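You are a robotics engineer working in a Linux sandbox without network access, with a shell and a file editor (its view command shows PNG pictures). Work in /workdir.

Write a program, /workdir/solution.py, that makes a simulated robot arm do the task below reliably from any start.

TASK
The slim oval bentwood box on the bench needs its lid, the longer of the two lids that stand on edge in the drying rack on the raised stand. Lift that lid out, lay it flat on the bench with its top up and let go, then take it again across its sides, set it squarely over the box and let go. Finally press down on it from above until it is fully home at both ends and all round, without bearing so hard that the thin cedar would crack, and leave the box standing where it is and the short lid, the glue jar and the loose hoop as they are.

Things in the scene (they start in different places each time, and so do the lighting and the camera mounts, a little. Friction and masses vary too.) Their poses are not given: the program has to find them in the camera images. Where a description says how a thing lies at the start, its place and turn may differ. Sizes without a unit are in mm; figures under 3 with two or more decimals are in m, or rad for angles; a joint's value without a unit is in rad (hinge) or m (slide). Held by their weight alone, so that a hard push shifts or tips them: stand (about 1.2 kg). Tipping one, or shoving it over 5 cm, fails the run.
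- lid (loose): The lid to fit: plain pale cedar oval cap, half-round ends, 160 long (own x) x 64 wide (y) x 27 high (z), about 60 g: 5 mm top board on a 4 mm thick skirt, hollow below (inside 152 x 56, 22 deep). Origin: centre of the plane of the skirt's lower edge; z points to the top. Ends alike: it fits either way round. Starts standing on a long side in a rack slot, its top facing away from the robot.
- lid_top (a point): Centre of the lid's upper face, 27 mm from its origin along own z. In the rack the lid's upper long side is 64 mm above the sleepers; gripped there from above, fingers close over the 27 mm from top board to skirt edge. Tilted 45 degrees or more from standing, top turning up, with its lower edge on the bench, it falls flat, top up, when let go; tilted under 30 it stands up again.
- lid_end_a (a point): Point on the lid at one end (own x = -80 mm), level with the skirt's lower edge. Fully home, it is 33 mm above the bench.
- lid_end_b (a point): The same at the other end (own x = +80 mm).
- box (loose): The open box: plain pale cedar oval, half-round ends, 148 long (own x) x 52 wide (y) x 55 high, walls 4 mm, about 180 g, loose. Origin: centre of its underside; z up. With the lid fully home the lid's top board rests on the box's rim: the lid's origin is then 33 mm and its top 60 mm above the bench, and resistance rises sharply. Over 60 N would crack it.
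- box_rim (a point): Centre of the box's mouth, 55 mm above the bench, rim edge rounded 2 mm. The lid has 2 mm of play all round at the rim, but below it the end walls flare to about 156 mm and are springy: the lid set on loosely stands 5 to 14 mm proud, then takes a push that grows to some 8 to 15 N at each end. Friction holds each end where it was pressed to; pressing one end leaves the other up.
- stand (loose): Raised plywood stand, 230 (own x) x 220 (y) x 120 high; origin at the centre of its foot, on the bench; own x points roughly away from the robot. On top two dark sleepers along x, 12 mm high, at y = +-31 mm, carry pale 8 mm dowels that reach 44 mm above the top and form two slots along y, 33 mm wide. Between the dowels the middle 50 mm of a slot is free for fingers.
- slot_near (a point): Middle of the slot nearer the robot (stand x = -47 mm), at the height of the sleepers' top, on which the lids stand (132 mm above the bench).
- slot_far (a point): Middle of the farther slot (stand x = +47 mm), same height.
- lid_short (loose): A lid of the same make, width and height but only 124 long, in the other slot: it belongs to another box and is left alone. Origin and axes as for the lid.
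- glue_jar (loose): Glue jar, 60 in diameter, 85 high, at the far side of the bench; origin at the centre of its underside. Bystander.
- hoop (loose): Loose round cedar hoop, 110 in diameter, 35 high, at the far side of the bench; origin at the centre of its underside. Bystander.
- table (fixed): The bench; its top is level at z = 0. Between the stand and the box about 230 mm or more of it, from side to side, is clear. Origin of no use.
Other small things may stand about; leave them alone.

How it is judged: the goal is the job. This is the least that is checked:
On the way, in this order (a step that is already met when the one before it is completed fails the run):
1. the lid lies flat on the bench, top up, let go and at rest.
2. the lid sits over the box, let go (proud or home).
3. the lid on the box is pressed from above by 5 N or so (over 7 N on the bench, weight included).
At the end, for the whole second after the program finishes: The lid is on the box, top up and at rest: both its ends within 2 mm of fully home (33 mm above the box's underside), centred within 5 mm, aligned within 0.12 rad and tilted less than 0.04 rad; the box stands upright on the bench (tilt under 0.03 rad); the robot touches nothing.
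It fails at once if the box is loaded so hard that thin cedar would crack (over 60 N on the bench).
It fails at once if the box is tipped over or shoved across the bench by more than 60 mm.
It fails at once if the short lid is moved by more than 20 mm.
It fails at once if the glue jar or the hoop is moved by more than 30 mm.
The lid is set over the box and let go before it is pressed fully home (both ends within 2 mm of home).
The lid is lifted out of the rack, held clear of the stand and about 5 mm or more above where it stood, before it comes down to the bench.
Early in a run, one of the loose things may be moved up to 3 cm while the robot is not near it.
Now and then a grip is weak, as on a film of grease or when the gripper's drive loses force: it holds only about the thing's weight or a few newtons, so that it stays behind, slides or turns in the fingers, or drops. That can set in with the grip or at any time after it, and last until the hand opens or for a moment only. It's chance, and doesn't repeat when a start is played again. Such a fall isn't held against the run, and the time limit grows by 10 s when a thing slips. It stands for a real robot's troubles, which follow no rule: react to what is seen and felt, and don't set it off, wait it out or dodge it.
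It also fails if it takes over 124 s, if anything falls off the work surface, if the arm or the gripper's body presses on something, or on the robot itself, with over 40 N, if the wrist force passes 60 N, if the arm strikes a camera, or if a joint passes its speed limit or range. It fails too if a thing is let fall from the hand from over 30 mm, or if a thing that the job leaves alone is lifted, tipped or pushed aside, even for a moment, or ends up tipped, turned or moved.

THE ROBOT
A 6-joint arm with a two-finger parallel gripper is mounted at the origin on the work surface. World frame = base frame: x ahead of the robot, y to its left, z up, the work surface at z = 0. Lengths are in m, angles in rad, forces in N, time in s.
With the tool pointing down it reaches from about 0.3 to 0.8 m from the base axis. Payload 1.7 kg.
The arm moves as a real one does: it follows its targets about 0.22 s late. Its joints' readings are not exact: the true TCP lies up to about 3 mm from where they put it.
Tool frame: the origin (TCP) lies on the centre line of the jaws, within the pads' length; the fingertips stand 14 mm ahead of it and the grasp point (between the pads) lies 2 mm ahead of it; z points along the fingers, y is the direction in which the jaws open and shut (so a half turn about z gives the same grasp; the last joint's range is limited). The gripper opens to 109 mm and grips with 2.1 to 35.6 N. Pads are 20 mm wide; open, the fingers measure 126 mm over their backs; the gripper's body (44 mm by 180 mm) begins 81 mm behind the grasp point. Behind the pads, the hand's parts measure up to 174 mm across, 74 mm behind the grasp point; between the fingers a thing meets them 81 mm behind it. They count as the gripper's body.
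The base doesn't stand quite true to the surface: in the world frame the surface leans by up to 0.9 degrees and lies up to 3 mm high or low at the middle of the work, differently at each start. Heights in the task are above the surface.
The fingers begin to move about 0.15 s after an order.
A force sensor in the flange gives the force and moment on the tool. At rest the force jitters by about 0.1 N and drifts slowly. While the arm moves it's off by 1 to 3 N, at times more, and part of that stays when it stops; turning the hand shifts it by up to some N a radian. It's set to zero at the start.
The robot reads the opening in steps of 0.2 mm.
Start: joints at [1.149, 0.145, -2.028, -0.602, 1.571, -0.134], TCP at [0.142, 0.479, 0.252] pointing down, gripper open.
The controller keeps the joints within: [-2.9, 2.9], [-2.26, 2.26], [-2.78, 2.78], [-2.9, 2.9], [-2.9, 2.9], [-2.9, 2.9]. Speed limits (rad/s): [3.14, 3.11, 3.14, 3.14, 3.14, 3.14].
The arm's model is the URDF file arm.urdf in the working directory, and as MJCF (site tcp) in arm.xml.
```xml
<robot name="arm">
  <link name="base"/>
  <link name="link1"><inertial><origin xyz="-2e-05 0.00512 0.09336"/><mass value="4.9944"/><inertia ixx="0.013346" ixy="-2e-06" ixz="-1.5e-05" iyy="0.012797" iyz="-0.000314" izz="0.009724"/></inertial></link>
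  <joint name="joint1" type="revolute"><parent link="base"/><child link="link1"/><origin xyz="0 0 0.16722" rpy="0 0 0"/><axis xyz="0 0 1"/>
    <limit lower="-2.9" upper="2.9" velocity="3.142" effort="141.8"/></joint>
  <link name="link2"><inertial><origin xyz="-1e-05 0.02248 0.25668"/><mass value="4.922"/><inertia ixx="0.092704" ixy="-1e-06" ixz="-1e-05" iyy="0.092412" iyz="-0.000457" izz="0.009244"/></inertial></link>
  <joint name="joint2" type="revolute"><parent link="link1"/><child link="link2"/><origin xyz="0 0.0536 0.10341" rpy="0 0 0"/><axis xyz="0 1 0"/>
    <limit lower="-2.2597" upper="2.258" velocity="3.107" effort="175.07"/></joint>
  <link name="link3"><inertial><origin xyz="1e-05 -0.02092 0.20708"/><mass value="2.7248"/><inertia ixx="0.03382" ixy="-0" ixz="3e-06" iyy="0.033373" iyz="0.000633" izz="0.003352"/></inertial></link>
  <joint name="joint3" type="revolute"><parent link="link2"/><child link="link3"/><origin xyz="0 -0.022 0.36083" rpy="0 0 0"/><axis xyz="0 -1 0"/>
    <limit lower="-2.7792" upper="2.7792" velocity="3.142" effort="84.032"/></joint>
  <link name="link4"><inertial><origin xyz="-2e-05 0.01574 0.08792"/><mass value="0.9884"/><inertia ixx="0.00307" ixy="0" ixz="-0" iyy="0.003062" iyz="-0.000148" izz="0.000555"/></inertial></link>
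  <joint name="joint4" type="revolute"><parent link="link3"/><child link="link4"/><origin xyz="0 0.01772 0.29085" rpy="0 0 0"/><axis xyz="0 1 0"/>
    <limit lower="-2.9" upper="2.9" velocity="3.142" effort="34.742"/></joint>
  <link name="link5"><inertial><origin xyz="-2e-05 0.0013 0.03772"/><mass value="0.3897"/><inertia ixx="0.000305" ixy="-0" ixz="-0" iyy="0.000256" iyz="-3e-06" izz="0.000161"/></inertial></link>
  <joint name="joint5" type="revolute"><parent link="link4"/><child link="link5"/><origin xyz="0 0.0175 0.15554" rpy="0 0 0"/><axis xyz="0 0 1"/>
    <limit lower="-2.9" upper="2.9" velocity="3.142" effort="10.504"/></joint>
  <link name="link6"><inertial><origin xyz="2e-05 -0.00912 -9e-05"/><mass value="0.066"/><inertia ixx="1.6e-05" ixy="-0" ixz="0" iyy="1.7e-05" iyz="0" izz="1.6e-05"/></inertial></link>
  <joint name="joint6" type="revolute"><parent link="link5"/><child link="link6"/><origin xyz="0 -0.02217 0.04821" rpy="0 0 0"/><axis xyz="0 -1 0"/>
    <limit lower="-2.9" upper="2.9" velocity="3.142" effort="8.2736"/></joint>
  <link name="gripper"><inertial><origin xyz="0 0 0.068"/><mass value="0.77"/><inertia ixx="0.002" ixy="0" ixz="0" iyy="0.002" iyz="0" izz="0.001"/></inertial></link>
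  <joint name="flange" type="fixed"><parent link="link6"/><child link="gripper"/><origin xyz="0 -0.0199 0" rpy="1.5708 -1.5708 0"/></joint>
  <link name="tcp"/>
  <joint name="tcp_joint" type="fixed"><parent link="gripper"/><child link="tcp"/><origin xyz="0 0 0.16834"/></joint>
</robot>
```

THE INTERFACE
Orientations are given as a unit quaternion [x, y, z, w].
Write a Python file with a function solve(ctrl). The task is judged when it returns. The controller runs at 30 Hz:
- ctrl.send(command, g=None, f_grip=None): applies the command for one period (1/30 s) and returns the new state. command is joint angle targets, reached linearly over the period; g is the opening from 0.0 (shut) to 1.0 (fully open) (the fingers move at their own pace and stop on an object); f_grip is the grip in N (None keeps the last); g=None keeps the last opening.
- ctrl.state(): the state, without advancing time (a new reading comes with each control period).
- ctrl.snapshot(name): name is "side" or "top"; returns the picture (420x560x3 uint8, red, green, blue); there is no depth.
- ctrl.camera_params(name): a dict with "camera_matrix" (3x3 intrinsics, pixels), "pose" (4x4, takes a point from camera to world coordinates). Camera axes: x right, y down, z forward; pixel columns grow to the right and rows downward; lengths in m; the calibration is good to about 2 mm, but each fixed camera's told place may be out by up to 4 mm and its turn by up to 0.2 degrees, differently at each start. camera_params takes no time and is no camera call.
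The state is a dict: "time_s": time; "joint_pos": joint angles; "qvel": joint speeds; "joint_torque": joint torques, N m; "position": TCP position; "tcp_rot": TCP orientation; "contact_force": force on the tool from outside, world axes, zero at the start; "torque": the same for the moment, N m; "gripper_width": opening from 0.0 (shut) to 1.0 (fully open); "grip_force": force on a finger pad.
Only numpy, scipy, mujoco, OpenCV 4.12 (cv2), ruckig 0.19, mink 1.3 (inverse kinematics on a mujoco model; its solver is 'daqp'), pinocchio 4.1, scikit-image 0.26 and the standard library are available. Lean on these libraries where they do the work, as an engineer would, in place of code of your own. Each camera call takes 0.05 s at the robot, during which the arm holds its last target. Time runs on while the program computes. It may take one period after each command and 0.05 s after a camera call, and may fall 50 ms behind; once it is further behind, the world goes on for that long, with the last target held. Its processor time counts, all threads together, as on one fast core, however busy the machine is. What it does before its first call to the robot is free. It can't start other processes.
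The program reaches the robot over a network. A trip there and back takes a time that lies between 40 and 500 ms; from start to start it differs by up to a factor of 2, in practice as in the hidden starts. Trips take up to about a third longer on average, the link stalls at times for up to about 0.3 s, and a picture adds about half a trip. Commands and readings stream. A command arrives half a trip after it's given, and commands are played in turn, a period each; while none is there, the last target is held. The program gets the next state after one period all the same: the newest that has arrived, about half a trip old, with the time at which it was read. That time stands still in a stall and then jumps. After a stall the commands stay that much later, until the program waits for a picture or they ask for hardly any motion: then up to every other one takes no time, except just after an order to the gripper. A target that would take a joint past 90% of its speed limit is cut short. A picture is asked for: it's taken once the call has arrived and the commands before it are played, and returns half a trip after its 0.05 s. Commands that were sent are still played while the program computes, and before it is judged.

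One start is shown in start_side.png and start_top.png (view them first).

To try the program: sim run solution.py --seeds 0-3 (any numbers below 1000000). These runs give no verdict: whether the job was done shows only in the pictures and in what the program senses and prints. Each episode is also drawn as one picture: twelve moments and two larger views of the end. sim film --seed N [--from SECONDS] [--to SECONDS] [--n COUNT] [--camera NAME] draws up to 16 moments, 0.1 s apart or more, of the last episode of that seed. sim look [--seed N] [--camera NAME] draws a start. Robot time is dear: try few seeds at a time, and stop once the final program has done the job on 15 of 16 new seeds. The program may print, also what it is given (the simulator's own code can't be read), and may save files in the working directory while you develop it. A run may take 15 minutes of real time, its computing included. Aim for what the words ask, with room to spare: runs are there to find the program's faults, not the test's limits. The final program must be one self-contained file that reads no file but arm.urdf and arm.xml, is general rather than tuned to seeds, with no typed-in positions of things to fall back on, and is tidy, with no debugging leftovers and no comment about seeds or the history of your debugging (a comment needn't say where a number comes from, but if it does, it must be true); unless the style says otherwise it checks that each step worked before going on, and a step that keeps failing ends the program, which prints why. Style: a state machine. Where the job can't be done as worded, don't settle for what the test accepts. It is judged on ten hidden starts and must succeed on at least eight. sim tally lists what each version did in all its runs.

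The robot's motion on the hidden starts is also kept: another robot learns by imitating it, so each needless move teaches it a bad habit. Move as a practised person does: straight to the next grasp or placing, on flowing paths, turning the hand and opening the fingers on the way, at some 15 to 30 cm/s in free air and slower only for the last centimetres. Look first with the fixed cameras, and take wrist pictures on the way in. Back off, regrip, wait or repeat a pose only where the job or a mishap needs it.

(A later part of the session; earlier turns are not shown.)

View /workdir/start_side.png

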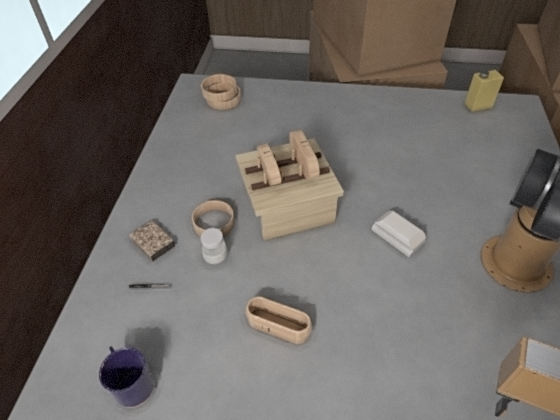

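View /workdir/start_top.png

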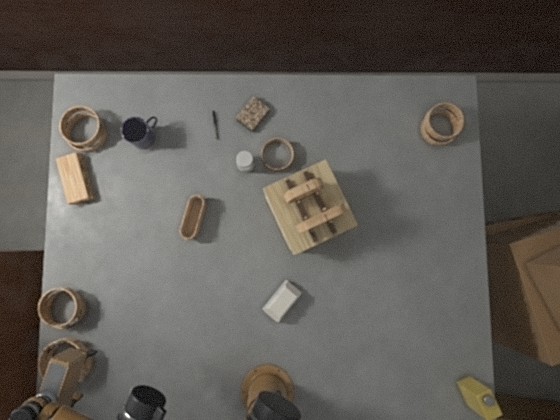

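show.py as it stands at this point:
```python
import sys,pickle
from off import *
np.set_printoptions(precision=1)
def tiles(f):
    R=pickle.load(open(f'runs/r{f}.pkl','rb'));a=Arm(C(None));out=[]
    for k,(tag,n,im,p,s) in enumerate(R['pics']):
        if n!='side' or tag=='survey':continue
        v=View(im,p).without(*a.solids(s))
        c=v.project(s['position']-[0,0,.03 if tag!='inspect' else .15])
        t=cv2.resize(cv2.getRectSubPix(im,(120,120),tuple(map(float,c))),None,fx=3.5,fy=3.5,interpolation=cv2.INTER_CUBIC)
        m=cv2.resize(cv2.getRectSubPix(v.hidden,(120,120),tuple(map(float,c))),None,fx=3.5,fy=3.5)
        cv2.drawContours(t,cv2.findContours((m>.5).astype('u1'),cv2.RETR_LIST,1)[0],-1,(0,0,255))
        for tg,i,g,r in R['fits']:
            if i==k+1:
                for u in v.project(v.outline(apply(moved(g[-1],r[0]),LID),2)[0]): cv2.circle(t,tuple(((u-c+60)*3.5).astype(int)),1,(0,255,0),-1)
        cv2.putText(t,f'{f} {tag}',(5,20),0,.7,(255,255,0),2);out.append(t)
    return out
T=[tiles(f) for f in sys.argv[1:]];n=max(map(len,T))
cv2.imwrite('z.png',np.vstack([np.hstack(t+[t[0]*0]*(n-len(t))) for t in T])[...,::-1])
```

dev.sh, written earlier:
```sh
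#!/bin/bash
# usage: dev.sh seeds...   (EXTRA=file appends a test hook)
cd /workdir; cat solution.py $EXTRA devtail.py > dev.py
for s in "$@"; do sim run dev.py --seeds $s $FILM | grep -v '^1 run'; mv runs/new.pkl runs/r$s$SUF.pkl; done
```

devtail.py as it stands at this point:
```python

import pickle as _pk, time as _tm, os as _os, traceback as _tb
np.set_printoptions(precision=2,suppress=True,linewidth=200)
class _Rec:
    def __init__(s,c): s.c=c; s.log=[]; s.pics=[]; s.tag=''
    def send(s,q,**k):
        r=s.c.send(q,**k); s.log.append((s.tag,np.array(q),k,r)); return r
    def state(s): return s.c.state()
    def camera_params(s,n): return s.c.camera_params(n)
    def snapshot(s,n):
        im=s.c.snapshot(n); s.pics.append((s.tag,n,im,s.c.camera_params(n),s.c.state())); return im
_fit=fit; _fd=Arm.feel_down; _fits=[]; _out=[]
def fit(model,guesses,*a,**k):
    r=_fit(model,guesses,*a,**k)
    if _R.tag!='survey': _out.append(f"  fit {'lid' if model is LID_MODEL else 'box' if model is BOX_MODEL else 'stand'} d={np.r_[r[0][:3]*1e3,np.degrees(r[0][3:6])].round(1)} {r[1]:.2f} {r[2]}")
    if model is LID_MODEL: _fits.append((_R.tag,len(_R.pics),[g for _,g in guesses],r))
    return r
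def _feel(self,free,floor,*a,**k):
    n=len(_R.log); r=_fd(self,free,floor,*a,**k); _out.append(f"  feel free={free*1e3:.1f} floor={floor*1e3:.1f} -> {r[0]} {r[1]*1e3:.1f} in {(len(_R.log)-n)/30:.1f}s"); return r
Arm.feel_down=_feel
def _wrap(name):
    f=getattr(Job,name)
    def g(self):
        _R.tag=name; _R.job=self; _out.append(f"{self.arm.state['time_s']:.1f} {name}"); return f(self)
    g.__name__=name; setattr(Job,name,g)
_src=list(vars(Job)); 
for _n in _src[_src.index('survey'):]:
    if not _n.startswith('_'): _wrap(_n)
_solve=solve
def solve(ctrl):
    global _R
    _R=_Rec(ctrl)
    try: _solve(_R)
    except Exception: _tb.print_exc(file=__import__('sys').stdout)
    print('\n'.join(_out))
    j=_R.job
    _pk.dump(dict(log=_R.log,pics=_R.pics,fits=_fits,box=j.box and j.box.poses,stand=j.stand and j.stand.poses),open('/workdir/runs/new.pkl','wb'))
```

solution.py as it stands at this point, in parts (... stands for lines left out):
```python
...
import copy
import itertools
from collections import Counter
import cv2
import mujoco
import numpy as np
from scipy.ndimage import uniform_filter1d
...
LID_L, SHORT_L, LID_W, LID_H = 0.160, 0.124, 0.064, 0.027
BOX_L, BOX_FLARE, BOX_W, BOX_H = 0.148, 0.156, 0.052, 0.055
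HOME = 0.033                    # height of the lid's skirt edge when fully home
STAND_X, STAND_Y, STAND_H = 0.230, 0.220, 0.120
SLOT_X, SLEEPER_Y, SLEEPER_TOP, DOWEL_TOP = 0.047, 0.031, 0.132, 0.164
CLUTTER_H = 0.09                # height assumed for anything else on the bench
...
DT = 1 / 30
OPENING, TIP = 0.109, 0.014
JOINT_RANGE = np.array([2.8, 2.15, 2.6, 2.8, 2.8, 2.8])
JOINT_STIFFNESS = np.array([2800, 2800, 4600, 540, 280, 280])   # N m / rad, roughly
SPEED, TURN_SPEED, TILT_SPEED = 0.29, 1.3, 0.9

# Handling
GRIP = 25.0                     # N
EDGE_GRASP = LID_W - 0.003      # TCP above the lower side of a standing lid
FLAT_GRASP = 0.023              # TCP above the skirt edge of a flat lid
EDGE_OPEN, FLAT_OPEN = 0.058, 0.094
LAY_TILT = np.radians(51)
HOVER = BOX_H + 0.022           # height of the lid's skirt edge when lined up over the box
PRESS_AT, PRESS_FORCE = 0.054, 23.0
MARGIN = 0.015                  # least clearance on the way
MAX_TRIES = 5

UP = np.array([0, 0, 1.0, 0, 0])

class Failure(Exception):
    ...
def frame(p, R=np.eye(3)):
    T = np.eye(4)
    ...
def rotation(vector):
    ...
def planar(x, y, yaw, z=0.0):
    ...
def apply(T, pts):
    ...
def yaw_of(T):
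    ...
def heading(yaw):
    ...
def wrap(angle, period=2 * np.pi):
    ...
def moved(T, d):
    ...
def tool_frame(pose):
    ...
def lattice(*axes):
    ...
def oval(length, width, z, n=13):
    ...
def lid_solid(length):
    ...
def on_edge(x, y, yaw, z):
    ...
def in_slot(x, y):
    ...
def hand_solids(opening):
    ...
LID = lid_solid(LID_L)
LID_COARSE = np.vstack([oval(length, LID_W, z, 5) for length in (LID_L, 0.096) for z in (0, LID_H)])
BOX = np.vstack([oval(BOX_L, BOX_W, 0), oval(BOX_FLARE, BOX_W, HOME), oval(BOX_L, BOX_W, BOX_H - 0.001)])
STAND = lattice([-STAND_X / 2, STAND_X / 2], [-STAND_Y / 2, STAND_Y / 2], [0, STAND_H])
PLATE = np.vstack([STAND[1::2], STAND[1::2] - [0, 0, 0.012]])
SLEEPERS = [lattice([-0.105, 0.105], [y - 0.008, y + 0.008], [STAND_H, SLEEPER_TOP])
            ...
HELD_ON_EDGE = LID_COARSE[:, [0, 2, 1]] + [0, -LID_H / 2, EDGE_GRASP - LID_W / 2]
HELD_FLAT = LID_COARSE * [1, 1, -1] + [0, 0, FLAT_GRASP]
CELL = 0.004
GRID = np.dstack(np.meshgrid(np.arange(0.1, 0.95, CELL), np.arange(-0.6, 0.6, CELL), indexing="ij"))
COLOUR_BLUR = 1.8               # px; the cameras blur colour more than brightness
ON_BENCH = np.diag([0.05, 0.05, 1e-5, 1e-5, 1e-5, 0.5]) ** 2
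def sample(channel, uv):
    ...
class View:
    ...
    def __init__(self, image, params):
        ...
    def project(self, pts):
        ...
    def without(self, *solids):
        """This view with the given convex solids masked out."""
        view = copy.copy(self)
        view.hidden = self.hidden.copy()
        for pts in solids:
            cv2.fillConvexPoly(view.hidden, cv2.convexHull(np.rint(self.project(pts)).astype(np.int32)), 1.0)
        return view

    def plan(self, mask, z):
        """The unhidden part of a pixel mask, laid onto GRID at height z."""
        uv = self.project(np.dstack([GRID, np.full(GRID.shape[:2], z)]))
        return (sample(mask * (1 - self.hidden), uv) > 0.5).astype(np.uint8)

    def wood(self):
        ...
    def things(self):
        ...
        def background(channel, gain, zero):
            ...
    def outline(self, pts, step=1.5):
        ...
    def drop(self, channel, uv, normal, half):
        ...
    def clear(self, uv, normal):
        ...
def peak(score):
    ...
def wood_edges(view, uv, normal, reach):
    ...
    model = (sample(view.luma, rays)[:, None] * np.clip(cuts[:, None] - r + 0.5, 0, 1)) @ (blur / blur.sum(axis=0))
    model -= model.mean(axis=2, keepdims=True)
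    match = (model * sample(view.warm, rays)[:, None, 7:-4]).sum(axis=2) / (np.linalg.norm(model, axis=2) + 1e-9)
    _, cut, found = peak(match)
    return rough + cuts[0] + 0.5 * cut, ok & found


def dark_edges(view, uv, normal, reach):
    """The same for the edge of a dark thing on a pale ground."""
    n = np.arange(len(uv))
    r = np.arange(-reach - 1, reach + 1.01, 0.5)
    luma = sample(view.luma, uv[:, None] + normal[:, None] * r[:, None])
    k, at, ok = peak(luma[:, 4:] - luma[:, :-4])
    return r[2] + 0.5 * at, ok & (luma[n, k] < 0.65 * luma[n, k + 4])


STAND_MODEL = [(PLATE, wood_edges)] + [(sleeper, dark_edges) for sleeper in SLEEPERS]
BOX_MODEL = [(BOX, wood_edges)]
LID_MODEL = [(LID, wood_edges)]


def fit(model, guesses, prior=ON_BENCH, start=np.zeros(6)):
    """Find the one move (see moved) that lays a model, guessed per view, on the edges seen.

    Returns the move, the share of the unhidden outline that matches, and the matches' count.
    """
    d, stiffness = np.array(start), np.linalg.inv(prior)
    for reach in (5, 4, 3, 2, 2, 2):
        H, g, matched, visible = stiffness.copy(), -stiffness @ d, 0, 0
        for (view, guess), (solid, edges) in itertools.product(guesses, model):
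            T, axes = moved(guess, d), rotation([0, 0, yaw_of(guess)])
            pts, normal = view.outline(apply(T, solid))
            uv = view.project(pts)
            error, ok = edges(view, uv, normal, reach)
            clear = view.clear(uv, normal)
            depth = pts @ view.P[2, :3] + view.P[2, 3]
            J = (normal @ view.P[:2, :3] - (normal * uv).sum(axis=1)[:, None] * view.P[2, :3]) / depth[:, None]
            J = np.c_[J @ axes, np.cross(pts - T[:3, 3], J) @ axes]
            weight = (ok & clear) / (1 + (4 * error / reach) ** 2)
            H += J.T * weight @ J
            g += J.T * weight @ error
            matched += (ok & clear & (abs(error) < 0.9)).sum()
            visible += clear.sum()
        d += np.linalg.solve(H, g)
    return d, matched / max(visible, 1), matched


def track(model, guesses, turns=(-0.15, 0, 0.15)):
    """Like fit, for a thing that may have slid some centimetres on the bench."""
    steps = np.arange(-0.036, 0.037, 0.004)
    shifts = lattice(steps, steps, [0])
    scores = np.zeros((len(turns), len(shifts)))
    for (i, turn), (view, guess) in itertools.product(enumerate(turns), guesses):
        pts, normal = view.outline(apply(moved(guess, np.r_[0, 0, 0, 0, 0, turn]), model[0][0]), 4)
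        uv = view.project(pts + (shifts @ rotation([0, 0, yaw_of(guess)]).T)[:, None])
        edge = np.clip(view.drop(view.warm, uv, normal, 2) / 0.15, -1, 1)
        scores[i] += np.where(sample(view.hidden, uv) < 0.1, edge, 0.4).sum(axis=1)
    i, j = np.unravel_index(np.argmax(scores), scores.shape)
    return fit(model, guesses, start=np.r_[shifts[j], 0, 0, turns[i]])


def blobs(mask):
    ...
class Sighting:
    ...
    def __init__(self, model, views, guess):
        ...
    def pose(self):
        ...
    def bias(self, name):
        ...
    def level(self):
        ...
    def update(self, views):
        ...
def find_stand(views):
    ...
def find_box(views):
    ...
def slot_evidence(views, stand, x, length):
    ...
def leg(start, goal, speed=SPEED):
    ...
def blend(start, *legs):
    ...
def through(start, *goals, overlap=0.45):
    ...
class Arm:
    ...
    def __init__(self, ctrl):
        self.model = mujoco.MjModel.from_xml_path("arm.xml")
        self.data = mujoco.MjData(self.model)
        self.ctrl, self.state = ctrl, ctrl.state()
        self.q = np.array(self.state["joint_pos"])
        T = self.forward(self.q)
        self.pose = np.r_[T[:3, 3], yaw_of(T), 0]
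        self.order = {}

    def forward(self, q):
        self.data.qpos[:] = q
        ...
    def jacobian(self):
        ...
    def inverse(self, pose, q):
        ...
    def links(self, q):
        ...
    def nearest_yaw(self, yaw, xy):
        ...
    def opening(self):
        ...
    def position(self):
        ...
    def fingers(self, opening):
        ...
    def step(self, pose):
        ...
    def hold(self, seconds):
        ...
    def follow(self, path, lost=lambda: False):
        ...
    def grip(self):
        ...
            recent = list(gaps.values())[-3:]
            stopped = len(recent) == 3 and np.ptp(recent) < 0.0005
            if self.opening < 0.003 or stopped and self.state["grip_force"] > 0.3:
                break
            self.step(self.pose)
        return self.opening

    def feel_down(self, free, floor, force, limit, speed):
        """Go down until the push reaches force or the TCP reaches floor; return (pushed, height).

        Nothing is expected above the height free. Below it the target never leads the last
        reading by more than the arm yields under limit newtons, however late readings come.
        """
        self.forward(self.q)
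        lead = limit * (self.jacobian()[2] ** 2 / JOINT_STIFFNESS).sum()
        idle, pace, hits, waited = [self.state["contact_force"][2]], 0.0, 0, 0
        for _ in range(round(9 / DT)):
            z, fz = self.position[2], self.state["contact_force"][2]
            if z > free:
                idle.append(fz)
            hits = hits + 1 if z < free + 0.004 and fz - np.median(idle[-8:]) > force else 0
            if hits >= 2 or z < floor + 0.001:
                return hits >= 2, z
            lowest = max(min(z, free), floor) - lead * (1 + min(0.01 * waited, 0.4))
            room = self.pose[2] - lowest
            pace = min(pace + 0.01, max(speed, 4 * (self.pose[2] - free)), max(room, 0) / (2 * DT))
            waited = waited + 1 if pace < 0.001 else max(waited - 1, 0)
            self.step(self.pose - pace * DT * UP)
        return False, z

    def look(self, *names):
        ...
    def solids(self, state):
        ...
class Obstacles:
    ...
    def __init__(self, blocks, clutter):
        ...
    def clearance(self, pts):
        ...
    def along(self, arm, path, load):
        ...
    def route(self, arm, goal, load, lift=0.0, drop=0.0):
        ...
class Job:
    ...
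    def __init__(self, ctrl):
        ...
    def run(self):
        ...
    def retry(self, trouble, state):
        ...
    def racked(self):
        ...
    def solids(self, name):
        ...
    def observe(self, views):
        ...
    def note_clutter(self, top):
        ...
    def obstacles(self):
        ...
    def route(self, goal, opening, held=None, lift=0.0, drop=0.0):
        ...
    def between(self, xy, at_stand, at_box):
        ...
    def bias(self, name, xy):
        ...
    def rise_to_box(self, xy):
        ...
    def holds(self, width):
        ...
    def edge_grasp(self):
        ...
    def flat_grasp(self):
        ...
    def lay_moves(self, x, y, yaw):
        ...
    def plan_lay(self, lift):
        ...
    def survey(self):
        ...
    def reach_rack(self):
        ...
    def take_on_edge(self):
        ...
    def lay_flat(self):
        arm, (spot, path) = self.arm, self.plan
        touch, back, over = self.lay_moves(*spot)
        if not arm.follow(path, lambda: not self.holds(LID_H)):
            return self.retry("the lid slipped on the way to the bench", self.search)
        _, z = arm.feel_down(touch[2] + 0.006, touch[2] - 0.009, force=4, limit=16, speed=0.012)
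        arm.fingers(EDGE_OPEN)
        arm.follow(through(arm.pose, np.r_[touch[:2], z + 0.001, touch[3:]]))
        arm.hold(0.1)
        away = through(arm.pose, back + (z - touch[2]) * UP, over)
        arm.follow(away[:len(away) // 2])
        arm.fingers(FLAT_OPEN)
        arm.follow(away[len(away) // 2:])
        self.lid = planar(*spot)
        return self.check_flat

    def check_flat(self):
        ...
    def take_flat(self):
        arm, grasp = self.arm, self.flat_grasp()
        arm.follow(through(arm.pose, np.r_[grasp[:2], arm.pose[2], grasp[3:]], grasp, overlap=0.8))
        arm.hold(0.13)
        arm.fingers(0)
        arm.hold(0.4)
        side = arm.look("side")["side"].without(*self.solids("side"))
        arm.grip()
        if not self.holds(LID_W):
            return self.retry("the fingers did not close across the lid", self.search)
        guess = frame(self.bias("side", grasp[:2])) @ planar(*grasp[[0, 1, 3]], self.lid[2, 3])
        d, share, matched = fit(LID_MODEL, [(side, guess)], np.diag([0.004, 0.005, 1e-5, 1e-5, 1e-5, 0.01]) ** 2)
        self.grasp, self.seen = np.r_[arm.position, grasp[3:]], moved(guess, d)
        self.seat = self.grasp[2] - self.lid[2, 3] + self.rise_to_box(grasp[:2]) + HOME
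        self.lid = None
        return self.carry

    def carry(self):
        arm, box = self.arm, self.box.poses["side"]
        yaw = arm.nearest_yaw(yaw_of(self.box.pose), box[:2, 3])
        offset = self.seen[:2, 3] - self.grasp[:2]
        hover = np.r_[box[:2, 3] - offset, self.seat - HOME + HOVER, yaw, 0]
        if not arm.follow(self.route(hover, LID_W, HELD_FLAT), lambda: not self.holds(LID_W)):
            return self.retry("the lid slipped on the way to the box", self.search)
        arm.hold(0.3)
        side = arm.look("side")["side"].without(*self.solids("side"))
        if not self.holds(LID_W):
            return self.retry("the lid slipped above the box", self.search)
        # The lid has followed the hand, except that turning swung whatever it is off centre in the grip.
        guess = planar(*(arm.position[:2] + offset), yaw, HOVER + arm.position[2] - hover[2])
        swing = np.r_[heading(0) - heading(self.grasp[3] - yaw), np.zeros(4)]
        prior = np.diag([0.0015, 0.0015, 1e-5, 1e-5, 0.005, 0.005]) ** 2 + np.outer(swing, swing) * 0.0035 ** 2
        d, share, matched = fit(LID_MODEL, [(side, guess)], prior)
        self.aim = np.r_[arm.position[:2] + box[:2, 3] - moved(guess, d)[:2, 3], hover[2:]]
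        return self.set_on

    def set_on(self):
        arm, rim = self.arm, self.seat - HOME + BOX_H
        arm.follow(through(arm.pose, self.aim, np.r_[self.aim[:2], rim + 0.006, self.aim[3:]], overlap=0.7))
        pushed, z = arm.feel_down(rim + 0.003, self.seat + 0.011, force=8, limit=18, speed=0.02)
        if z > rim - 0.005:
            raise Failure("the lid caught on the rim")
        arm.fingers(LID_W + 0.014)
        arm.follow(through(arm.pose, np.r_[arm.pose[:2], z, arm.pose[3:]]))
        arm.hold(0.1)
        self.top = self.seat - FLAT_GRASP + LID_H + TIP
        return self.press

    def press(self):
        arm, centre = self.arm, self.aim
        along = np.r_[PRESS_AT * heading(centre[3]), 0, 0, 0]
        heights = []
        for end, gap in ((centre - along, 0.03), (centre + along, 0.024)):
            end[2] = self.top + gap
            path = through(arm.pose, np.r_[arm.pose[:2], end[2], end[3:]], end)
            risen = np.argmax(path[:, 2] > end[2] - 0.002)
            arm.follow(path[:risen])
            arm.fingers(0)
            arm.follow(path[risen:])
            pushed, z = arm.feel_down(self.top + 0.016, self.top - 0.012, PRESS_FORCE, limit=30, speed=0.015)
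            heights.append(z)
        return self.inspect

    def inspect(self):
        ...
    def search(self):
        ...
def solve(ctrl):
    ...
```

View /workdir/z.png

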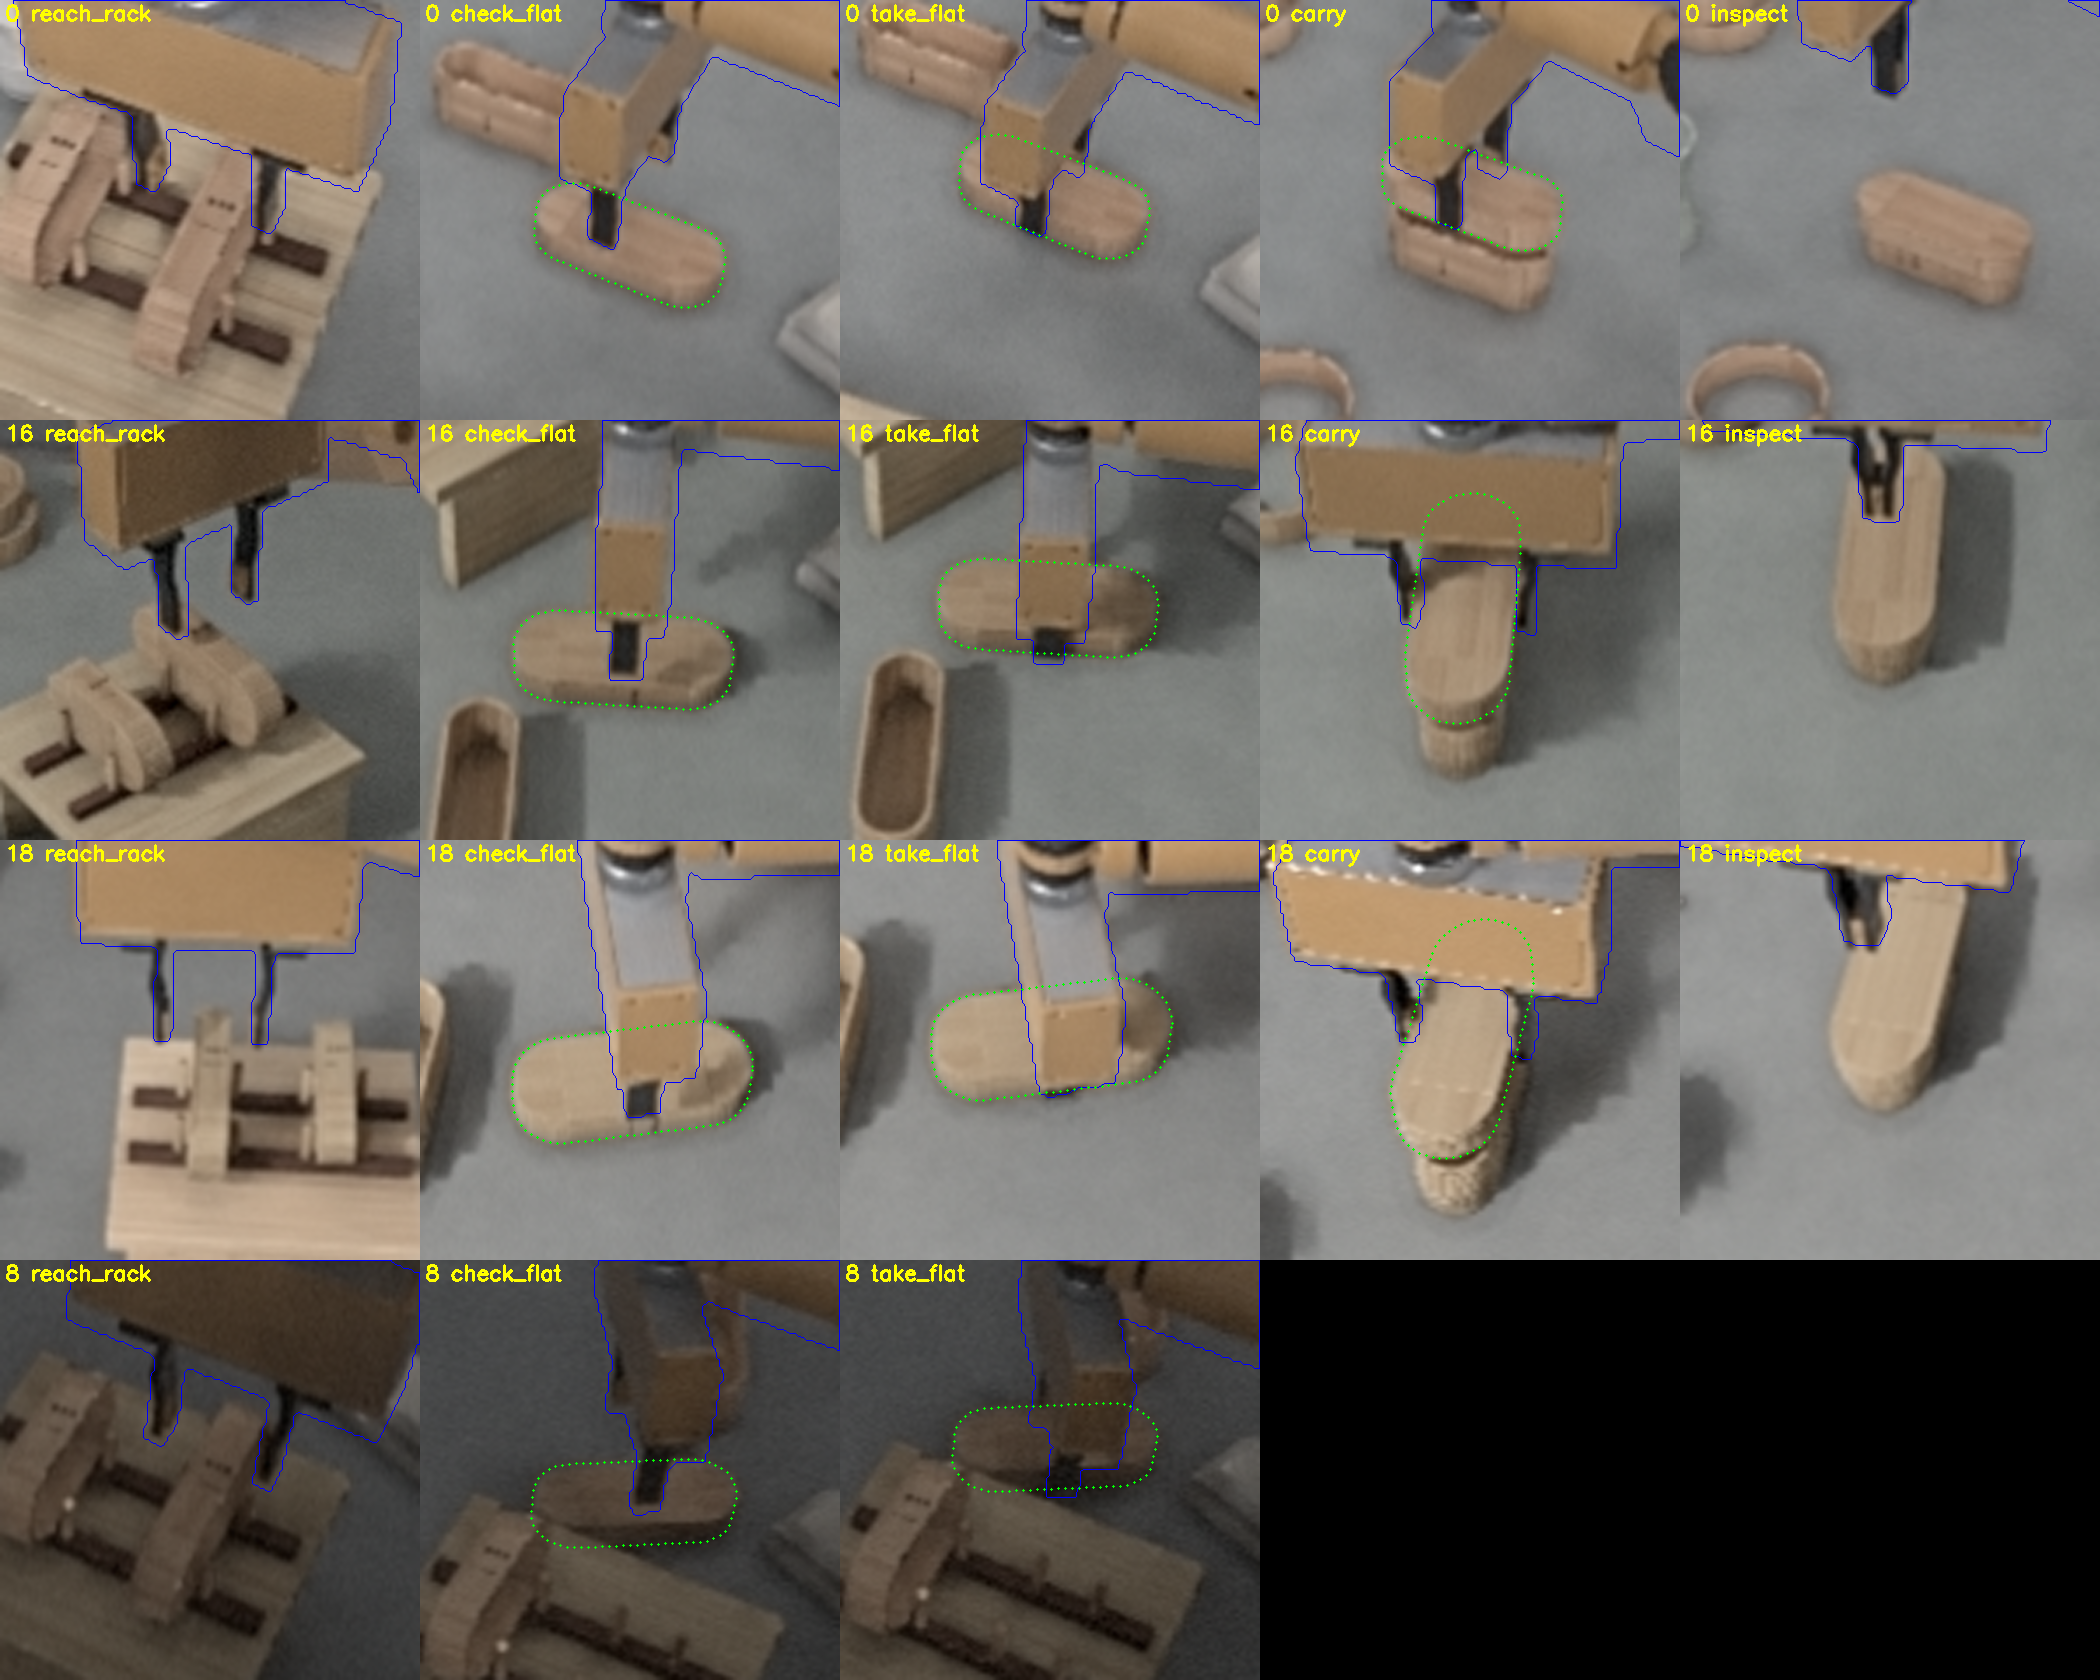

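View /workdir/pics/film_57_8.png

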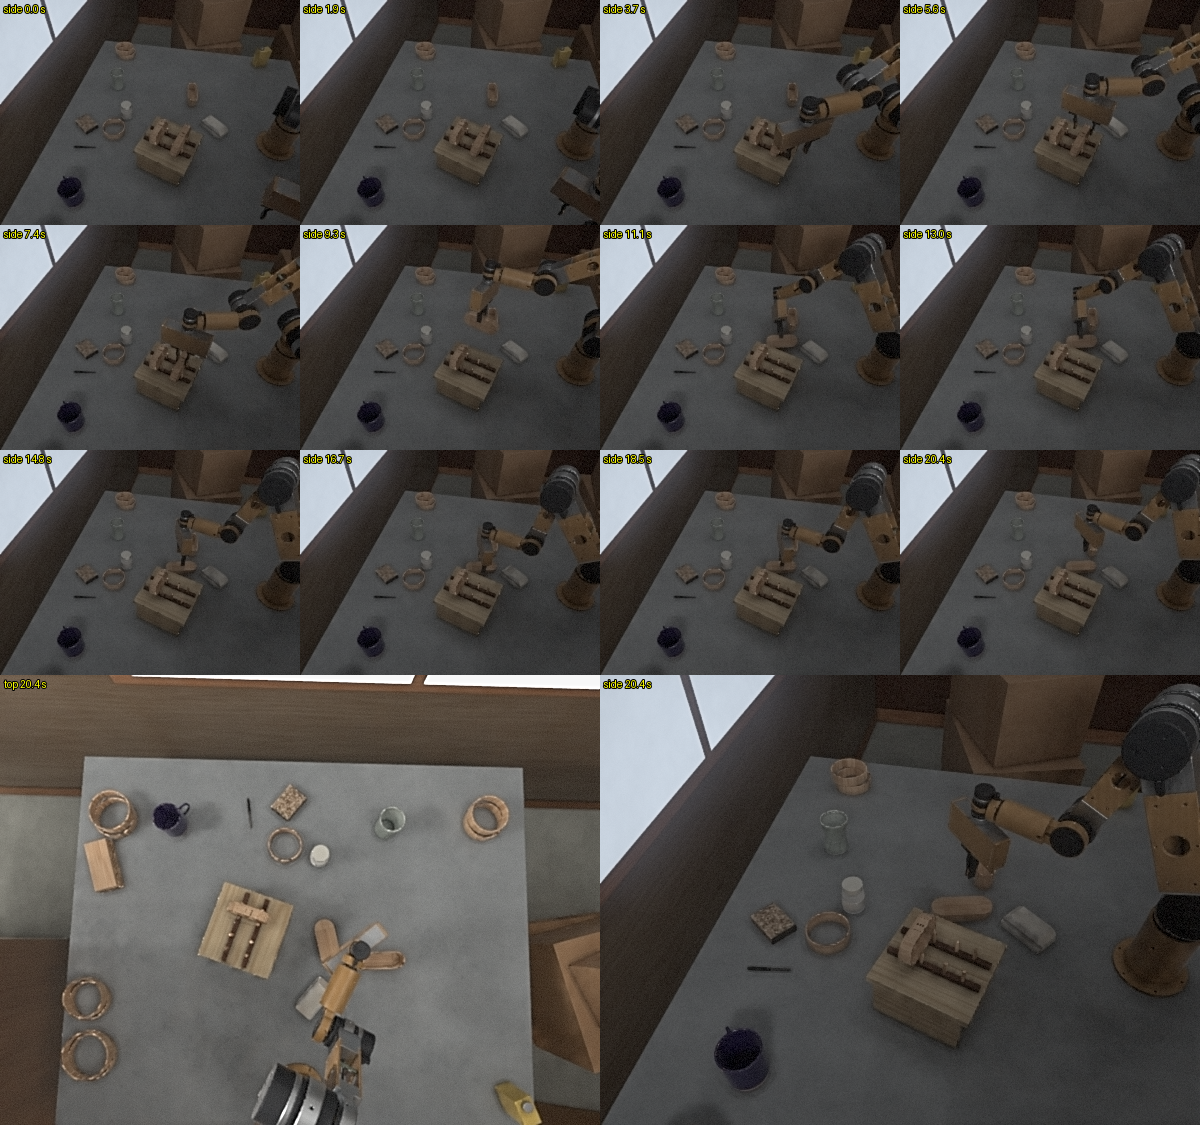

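```bash
cd /workdir; python - <<'E'
s=open('solution.py').read()
def rep(a,b):
    global s
    assert s.count(a)==1,(s.count(a),a); s=s.replace(a,b)
def span(a,b,new):
    global s
    i=s.index(a);j=s.index(b,i); s=s[:i]+new+s[j:]
rep('''    def plan(self, mask, z):''','''    def within(self, solid):
        """This view with all but the given convex solid masked out."""
        view = self.without(solid)
        view.hidden = np.maximum(self.hidden, 1 - view.hidden)
        return view

    def plan(self, mask, z):''')
rep('''STAND_MODEL = [''','''def pale_edges(view, uv, normal, reach):
    """The same for the edge of a pale thing on a dark ground."""
    offset, ok = dark_edges(view, uv, -normal, reach, 0.8)
    return -offset, ok


STAND_MODEL = [''')
rep("def dark_edges(view, uv, normal, reach):","def dark_edges(view, uv, normal, reach, ratio=0.65):")
rep("< 0.65 * luma[n, k + 4]","< ratio * luma[n, k + 4]")
span("def fit(model","def track(",'''def fit(model, guesses, prior=ON_BENCH, start=np.zeros(6), more=()):
    """Find the one move (see moved) that lays a model, guessed per view, on the edges seen.

    more holds further ((view, guess), (solid, edges)) pairs. Returns the move, the share of
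    the unhidden outline that matches, and the matches' count.
    """
    d, stiffness = np.array(start), np.linalg.inv(prior)
    for reach in (5, 4, 3, 2, 2, 2):
        H, g, matched, visible = stiffness.copy(), -stiffness @ d, 0, 0
        for (view, guess), (solid, edges) in [*itertools.product(guesses, model), *more]:
            T, axes = moved(guess, d), rotation([0, 0, yaw_of(guess)])
            pts, normal = view.outline(apply(T, solid))
            uv = view.project(pts)
            error, ok = edges(view, uv, normal, reach)
            clear = view.clear(uv, normal)
            depth = pts @ view.P[2, :3] + view.P[2, 3]
            J = (normal @ view.P[:2, :3] - (normal * uv).sum(axis=1)[:, None] * view.P[2, :3]) / depth[:, None]
            J = np.c_[J @ axes, np.cross(pts - T[:3, 3], J) @ axes]
            weight = (ok & clear) / (1 + (4 * error / reach) ** 2) / EDGE_NOISE ** 2
            H += J.T * weight @ J
            g += J.T * weight @ error
            matched += (ok & clear & (abs(error) < 0.9)).sum()
            visible += clear.sum()
        d += np.linalg.solve(H, g)
    return d, matched / max(visible, 1), matched


''')
rep(" / EDGE_NOISE ** 2","")
rep("HOVER = BOX_H + 0.022 ","HOVER = BOX_H + 0.028 ")
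span("    def feel_down(","    def look(",'''    def feel_down(self, free, soft, floor, force, limit, speed):
        """Go down until the push reaches force, or to the height floor; return (pushed, height).

        Nothing is to be touched above the height free, and nothing hard above soft. Below that
        the target never leads the last reading by more than the arm yields under limit newtons,
        so that late readings cannot lead to a harder push.
        """
        self.forward(self.q)
        lead = limit * (self.jacobian()[2] ** 2 / JOINT_STIFFNESS).sum()
        idle, pace, hits, waited = [], 0.0, 0, 0
        while waited < 2 / DT:
            z, reading = self.position[2], np.r_[self.state["contact_force"], self.state["torque"]]
            if np.linalg.norm(self.position[:2] - self.pose[:2]) < 0.012:
                if z > free or not idle:
                    idle.append(reading)
                self.wrench = reading - np.median(idle[-8:], axis=0)
                hits = hits + 1 if self.wrench[2] > force else 0
                if hits >= 2 or z < floor + 0.003:
                    break
            room = self.pose[2] - max(min(z, soft) - lead * (1 + min(0.01 * waited, 0.4)), floor)
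            pace = min(pace + 0.01, max(speed, 4 * (self.pose[2] - free)), max(room, 0) / (3 * DT))
            waited = waited + 1 if pace < 0.002 else max(waited - 1, 0)
            self.step(self.pose - pace * DT * UP)
        return hits >= 2, z

''')
rep("        self.order = {}\n\n    def forward","        self.order = {}\n        self.wrench = np.zeros(6)       # force and moment felt at the end of the last contact move\n\n    def forward")
rep("arm.feel_down(touch[2] + 0.006, touch[2] - 0.009, force=4, limit=16, speed=0.012)","arm.feel_down(touch[2] + 0.006, touch[2] + 0.005, touch[2] - 0.012, force=3.5, limit=21, speed=0.012)")
rep("arm.feel_down(rim + 0.003, self.seat + 0.011, force=8, limit=18, speed=0.02)","arm.feel_down(rim + 0.003, rim, self.seat + 0.01, force=10, limit=24, speed=0.02)")
rep('''        side = arm.look("side")["side"].without(*self.solids("side"))
        if not self.holds(LID_W):
            return self.retry("the lid slipped above''','''        side = arm.look("side")["side"]
        if not self.holds(LID_W):
            return self.retry("the lid slipped above''')
rep("fit(LID_MODEL, [(side, guess)], prior)\n",'''fit(LID_MODEL, [(side.without(*self.solids("side")), guess)], prior,
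                                more=[((side.within(self.solids("side")[2]), guess), (LID, pale_edges))])
''')
rep("arm.feel_down(self.top + 0.016, self.top - 0.012, PRESS_FORCE, limit=30, speed=0.015)","arm.feel_down(self.top + 0.02, self.top + 0.006, self.top - 0.02, PRESS_FORCE, limit=30, speed=0.02)")
open('solution.py','w').write(s)
E
sed -i 's/def _feel(self,free,floor,\*a/def _feel(self,free,soft,floor,*a/; s/_fd(self,free,floor/_fd(self,free,soft,floor/; s/in {(len(_R.log)-n)\/30:.1f}s"/in {(len(_R.log)-n)\/30:.1f}s w={self.wrench}"/' devtail.py
cat > hook_miss.py <<'E'
_so=Job.set_on
def _set(self):
    arm,rim=self.arm,self.seat-HOME+BOX_H
    R=rotation([0,0,self.aim[3]])
    for off in ((7,0),(-7,0),(0,6),(0,-6),(4,-5),(-4.5,0),(0,4)):
        a=self.aim+np.r_[R@np.r_[off,0]*1e-3,0,0]
        arm.follow(through(arm.pose,np.r_[a[:2],rim+.008,a[3:]]))
        p,z=arm.feel_down(rim + 0.003, rim, self.seat + 0.01, force=10, limit=24, speed=0.02)
        w=arm.wrench;F=R.T@w[:3];M=R.T@w[3:];h=.168+.023
        _out.append(f"   off {off} z-rim {(z-rim)*1e3:.1f} F {F} M {M} cop {np.array([-(M[1]+h*F[0])/F[2],(M[0]-h*F[1])/F[2]])*1e3}")
        arm.follow(through(arm.pose,np.r_[a[:2],self.aim[2:]]));arm.hold(.3)
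        side=arm.look('side')['side']
        g=planar(*(self.box.poses['side'][:2,3]+a[:2]-self.aim[:2]),a[3],HOVER)
        fit(LID_MODEL,[(side.without(*self.solids('side')),g)],np.diag([.001,.001,.002,1e-5,.1,.005])**2,more=[((side.within(self.solids("side")[2]), g), (LID, pale_edges))])
        fit(BOX_MODEL,[(side.without(apply(g,LID)),self.box.poses['side'])])
    return _so(self)
Job.set_on=_set
E
EXTRA=hook_miss.py SUF=m ./dev.sh 0; python show.py 0m
```

```text
seed 0: ran (53.72 s, 0.17 s of it while the program computed)
  peaks (forces smoothed over 0.04 s; joint_speed as a share of its limit): {'wrist_N': 36.46, 'joint_speed': 0.58}
  printed:
    0.0 survey
    0.7 reach_rack
      fit stand d=[ 0.1 -1.2  0.   0.  -0.  -0.1] 0.50 375
      fit box d=[-0.5  0.8 -0.   0.   0.   0. ] 0.99 138
    5.0 take_on_edge
    6.6 lay_flat
      feel free=54.9 floor=36.9 -> True 48.1 in 1.9s w=[-2.02 -0.6   5.96  1.02 -0.15  0.26]
    13.4 check_flat
      fit box d=[-0.3  0.3 -0.   0.   0.  -0.1] 1.00 140
      fit lid d=[-0.1 -2.  -0.  -0.   0.  -1.1] 0.99 103
    14.4 take_flat
      fit lid d=[ 0.1 -0.3 -0.  -0.   0.  -0.1] 1.00 65
    16.2 carry
      fit lid d=[-0.2  1.5 -0.  -0.  -0.  -0.1] 0.96 51
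    18.7 set_on
      feel free=80.0 floor=65.0 -> False 67.9 in 1.8s w=[-0.21 -0.54  4.11  0.07  0.42  0.02]
       off (7, 0) z-rim -9.1 F [-0.02 -0.58  4.11] M [-0.08  0.42  0.02] cop [-101.48    8.32]
      fit lid d=[-0.9 -0.4 -0.2 -0.   4.8  0. ] 0.67 32
      fit box d=[-0.7  0.2 -0.  -0.   0.  -0.3] 0.98 55
      feel free=80.0 floor=65.0 -> False 67.6 in 1.7s w=[ 2.59 -1.04  0.13 -0.03 -0.39  0.03]
       off (-7, 0) z-rim -9.4 F [ 2.79 -0.07  0.13] M [ 0.11 -0.38  0.03] cop [-1149.85   915.71]
      fit lid d=[ 0.7  0.4 -0.7  0.  -6.7 -0.1] 0.90 44
      fit box d=[-0.8  0.2 -0.   0.   0.  -0.2] 1.00 54
      feel free=80.0 floor=65.0 -> True 75.2 in 1.3s w=[-1.94  2.55 10.48  0.1   0.62 -0.14]
       off (0, 6) z-rim -1.8 F [-2.7   1.72 10.48] M [-0.12  0.62 -0.14] cop [ -9.87 -43.02]
      fit lid d=[-0.2 -0.2  0.2  0.  -0.  -0. ] 0.92 49
      fit box d=[ 1.4  0.9 -0.   0.   0.  -1. ] 1.00 53
      feel free=80.0 floor=65.0 -> True 75.8 in 1.2s w=[-3.12  1.21 15.87  0.89  0.7   0.08]
       off (0, -6) z-rim -1.2 F [-3.35  0.05 15.87] M [0.59 0.97 0.08] cop [-20.67  36.57]
      fit lid d=[-0.3 -0.2  0.1  0.  -0.2 -0. ] 0.80 40
      fit box d=[ 1.3  0.9 -0.   0.   0.  -1.1] 1.00 56
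      feel free=80.0 floor=65.0 -> True 75.6 in 1.2s w=[-1.79  1.87 11.58  0.61  0.37  0.05]
       off (4, -5) z-rim -1.4 F [-2.32  1.14 11.58] M [0.44 0.56 0.05] cop [-10.2   19.61]
      fit lid d=[-0.1 -0.3  0.6  0.   0.3 -0. ] 0.80 40
      fit box d=[ 1.5  0.8 -0.   0.   0.  -1.1] 1.00 57
      feel free=80.0 floor=65.0 -> False 67.9 in 1.8s w=[-0.    0.11  5.67  0.02 -0.41  0.02]
       off (-4.5, 0) z-rim -9.1 F [-0.04  0.1   5.67] M [ 0.16 -0.38  0.02] cop [67.57 24.47]
      fit lid d=[ 0.5  0.1  0.1  0.  -5.7 -0. ] 0.92 46
      fit box d=[ 0.6  0.6 -0.   0.   0.  -0.9] 1.00 55
      feel free=80.0 floor=65.0 -> False 67.5 in 1.8s w=[ 0.22 -0.38  0.45 -0.06  0.01 -0.02]
       off (0, 4) z-rim -9.5 F [ 0.33 -0.28  0.45] M [-0.06 -0.01 -0.02] cop [-115.87  -16.52]
      fit lid d=[ 0.5  0.2 -0.   0.  -5.7 -0.1] 0.86 42
      fit box d=[ 3.2  3.1 -0.   0.   0.  -1.4] 1.00 53
      feel free=80.0 floor=65.0 -> False 67.9 in 1.5s w=[-0.79  0.21  0.74  0.07  0.04 -0.01]
    44.0 press
      feel free=93.0 floor=53.0 -> True 79.2 in 2.0s w=[-6.81  3.66 27.74  0.66  1.    0.06]
      feel free=93.0 floor=53.0 -> True 76.6 in 2.1s w=[-8.85  4.39 24.62  1.02  1.93  0.01]
    50.3 inspect
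seed 0 drawn, picture: /workdir/pics/film_58_0.png
```

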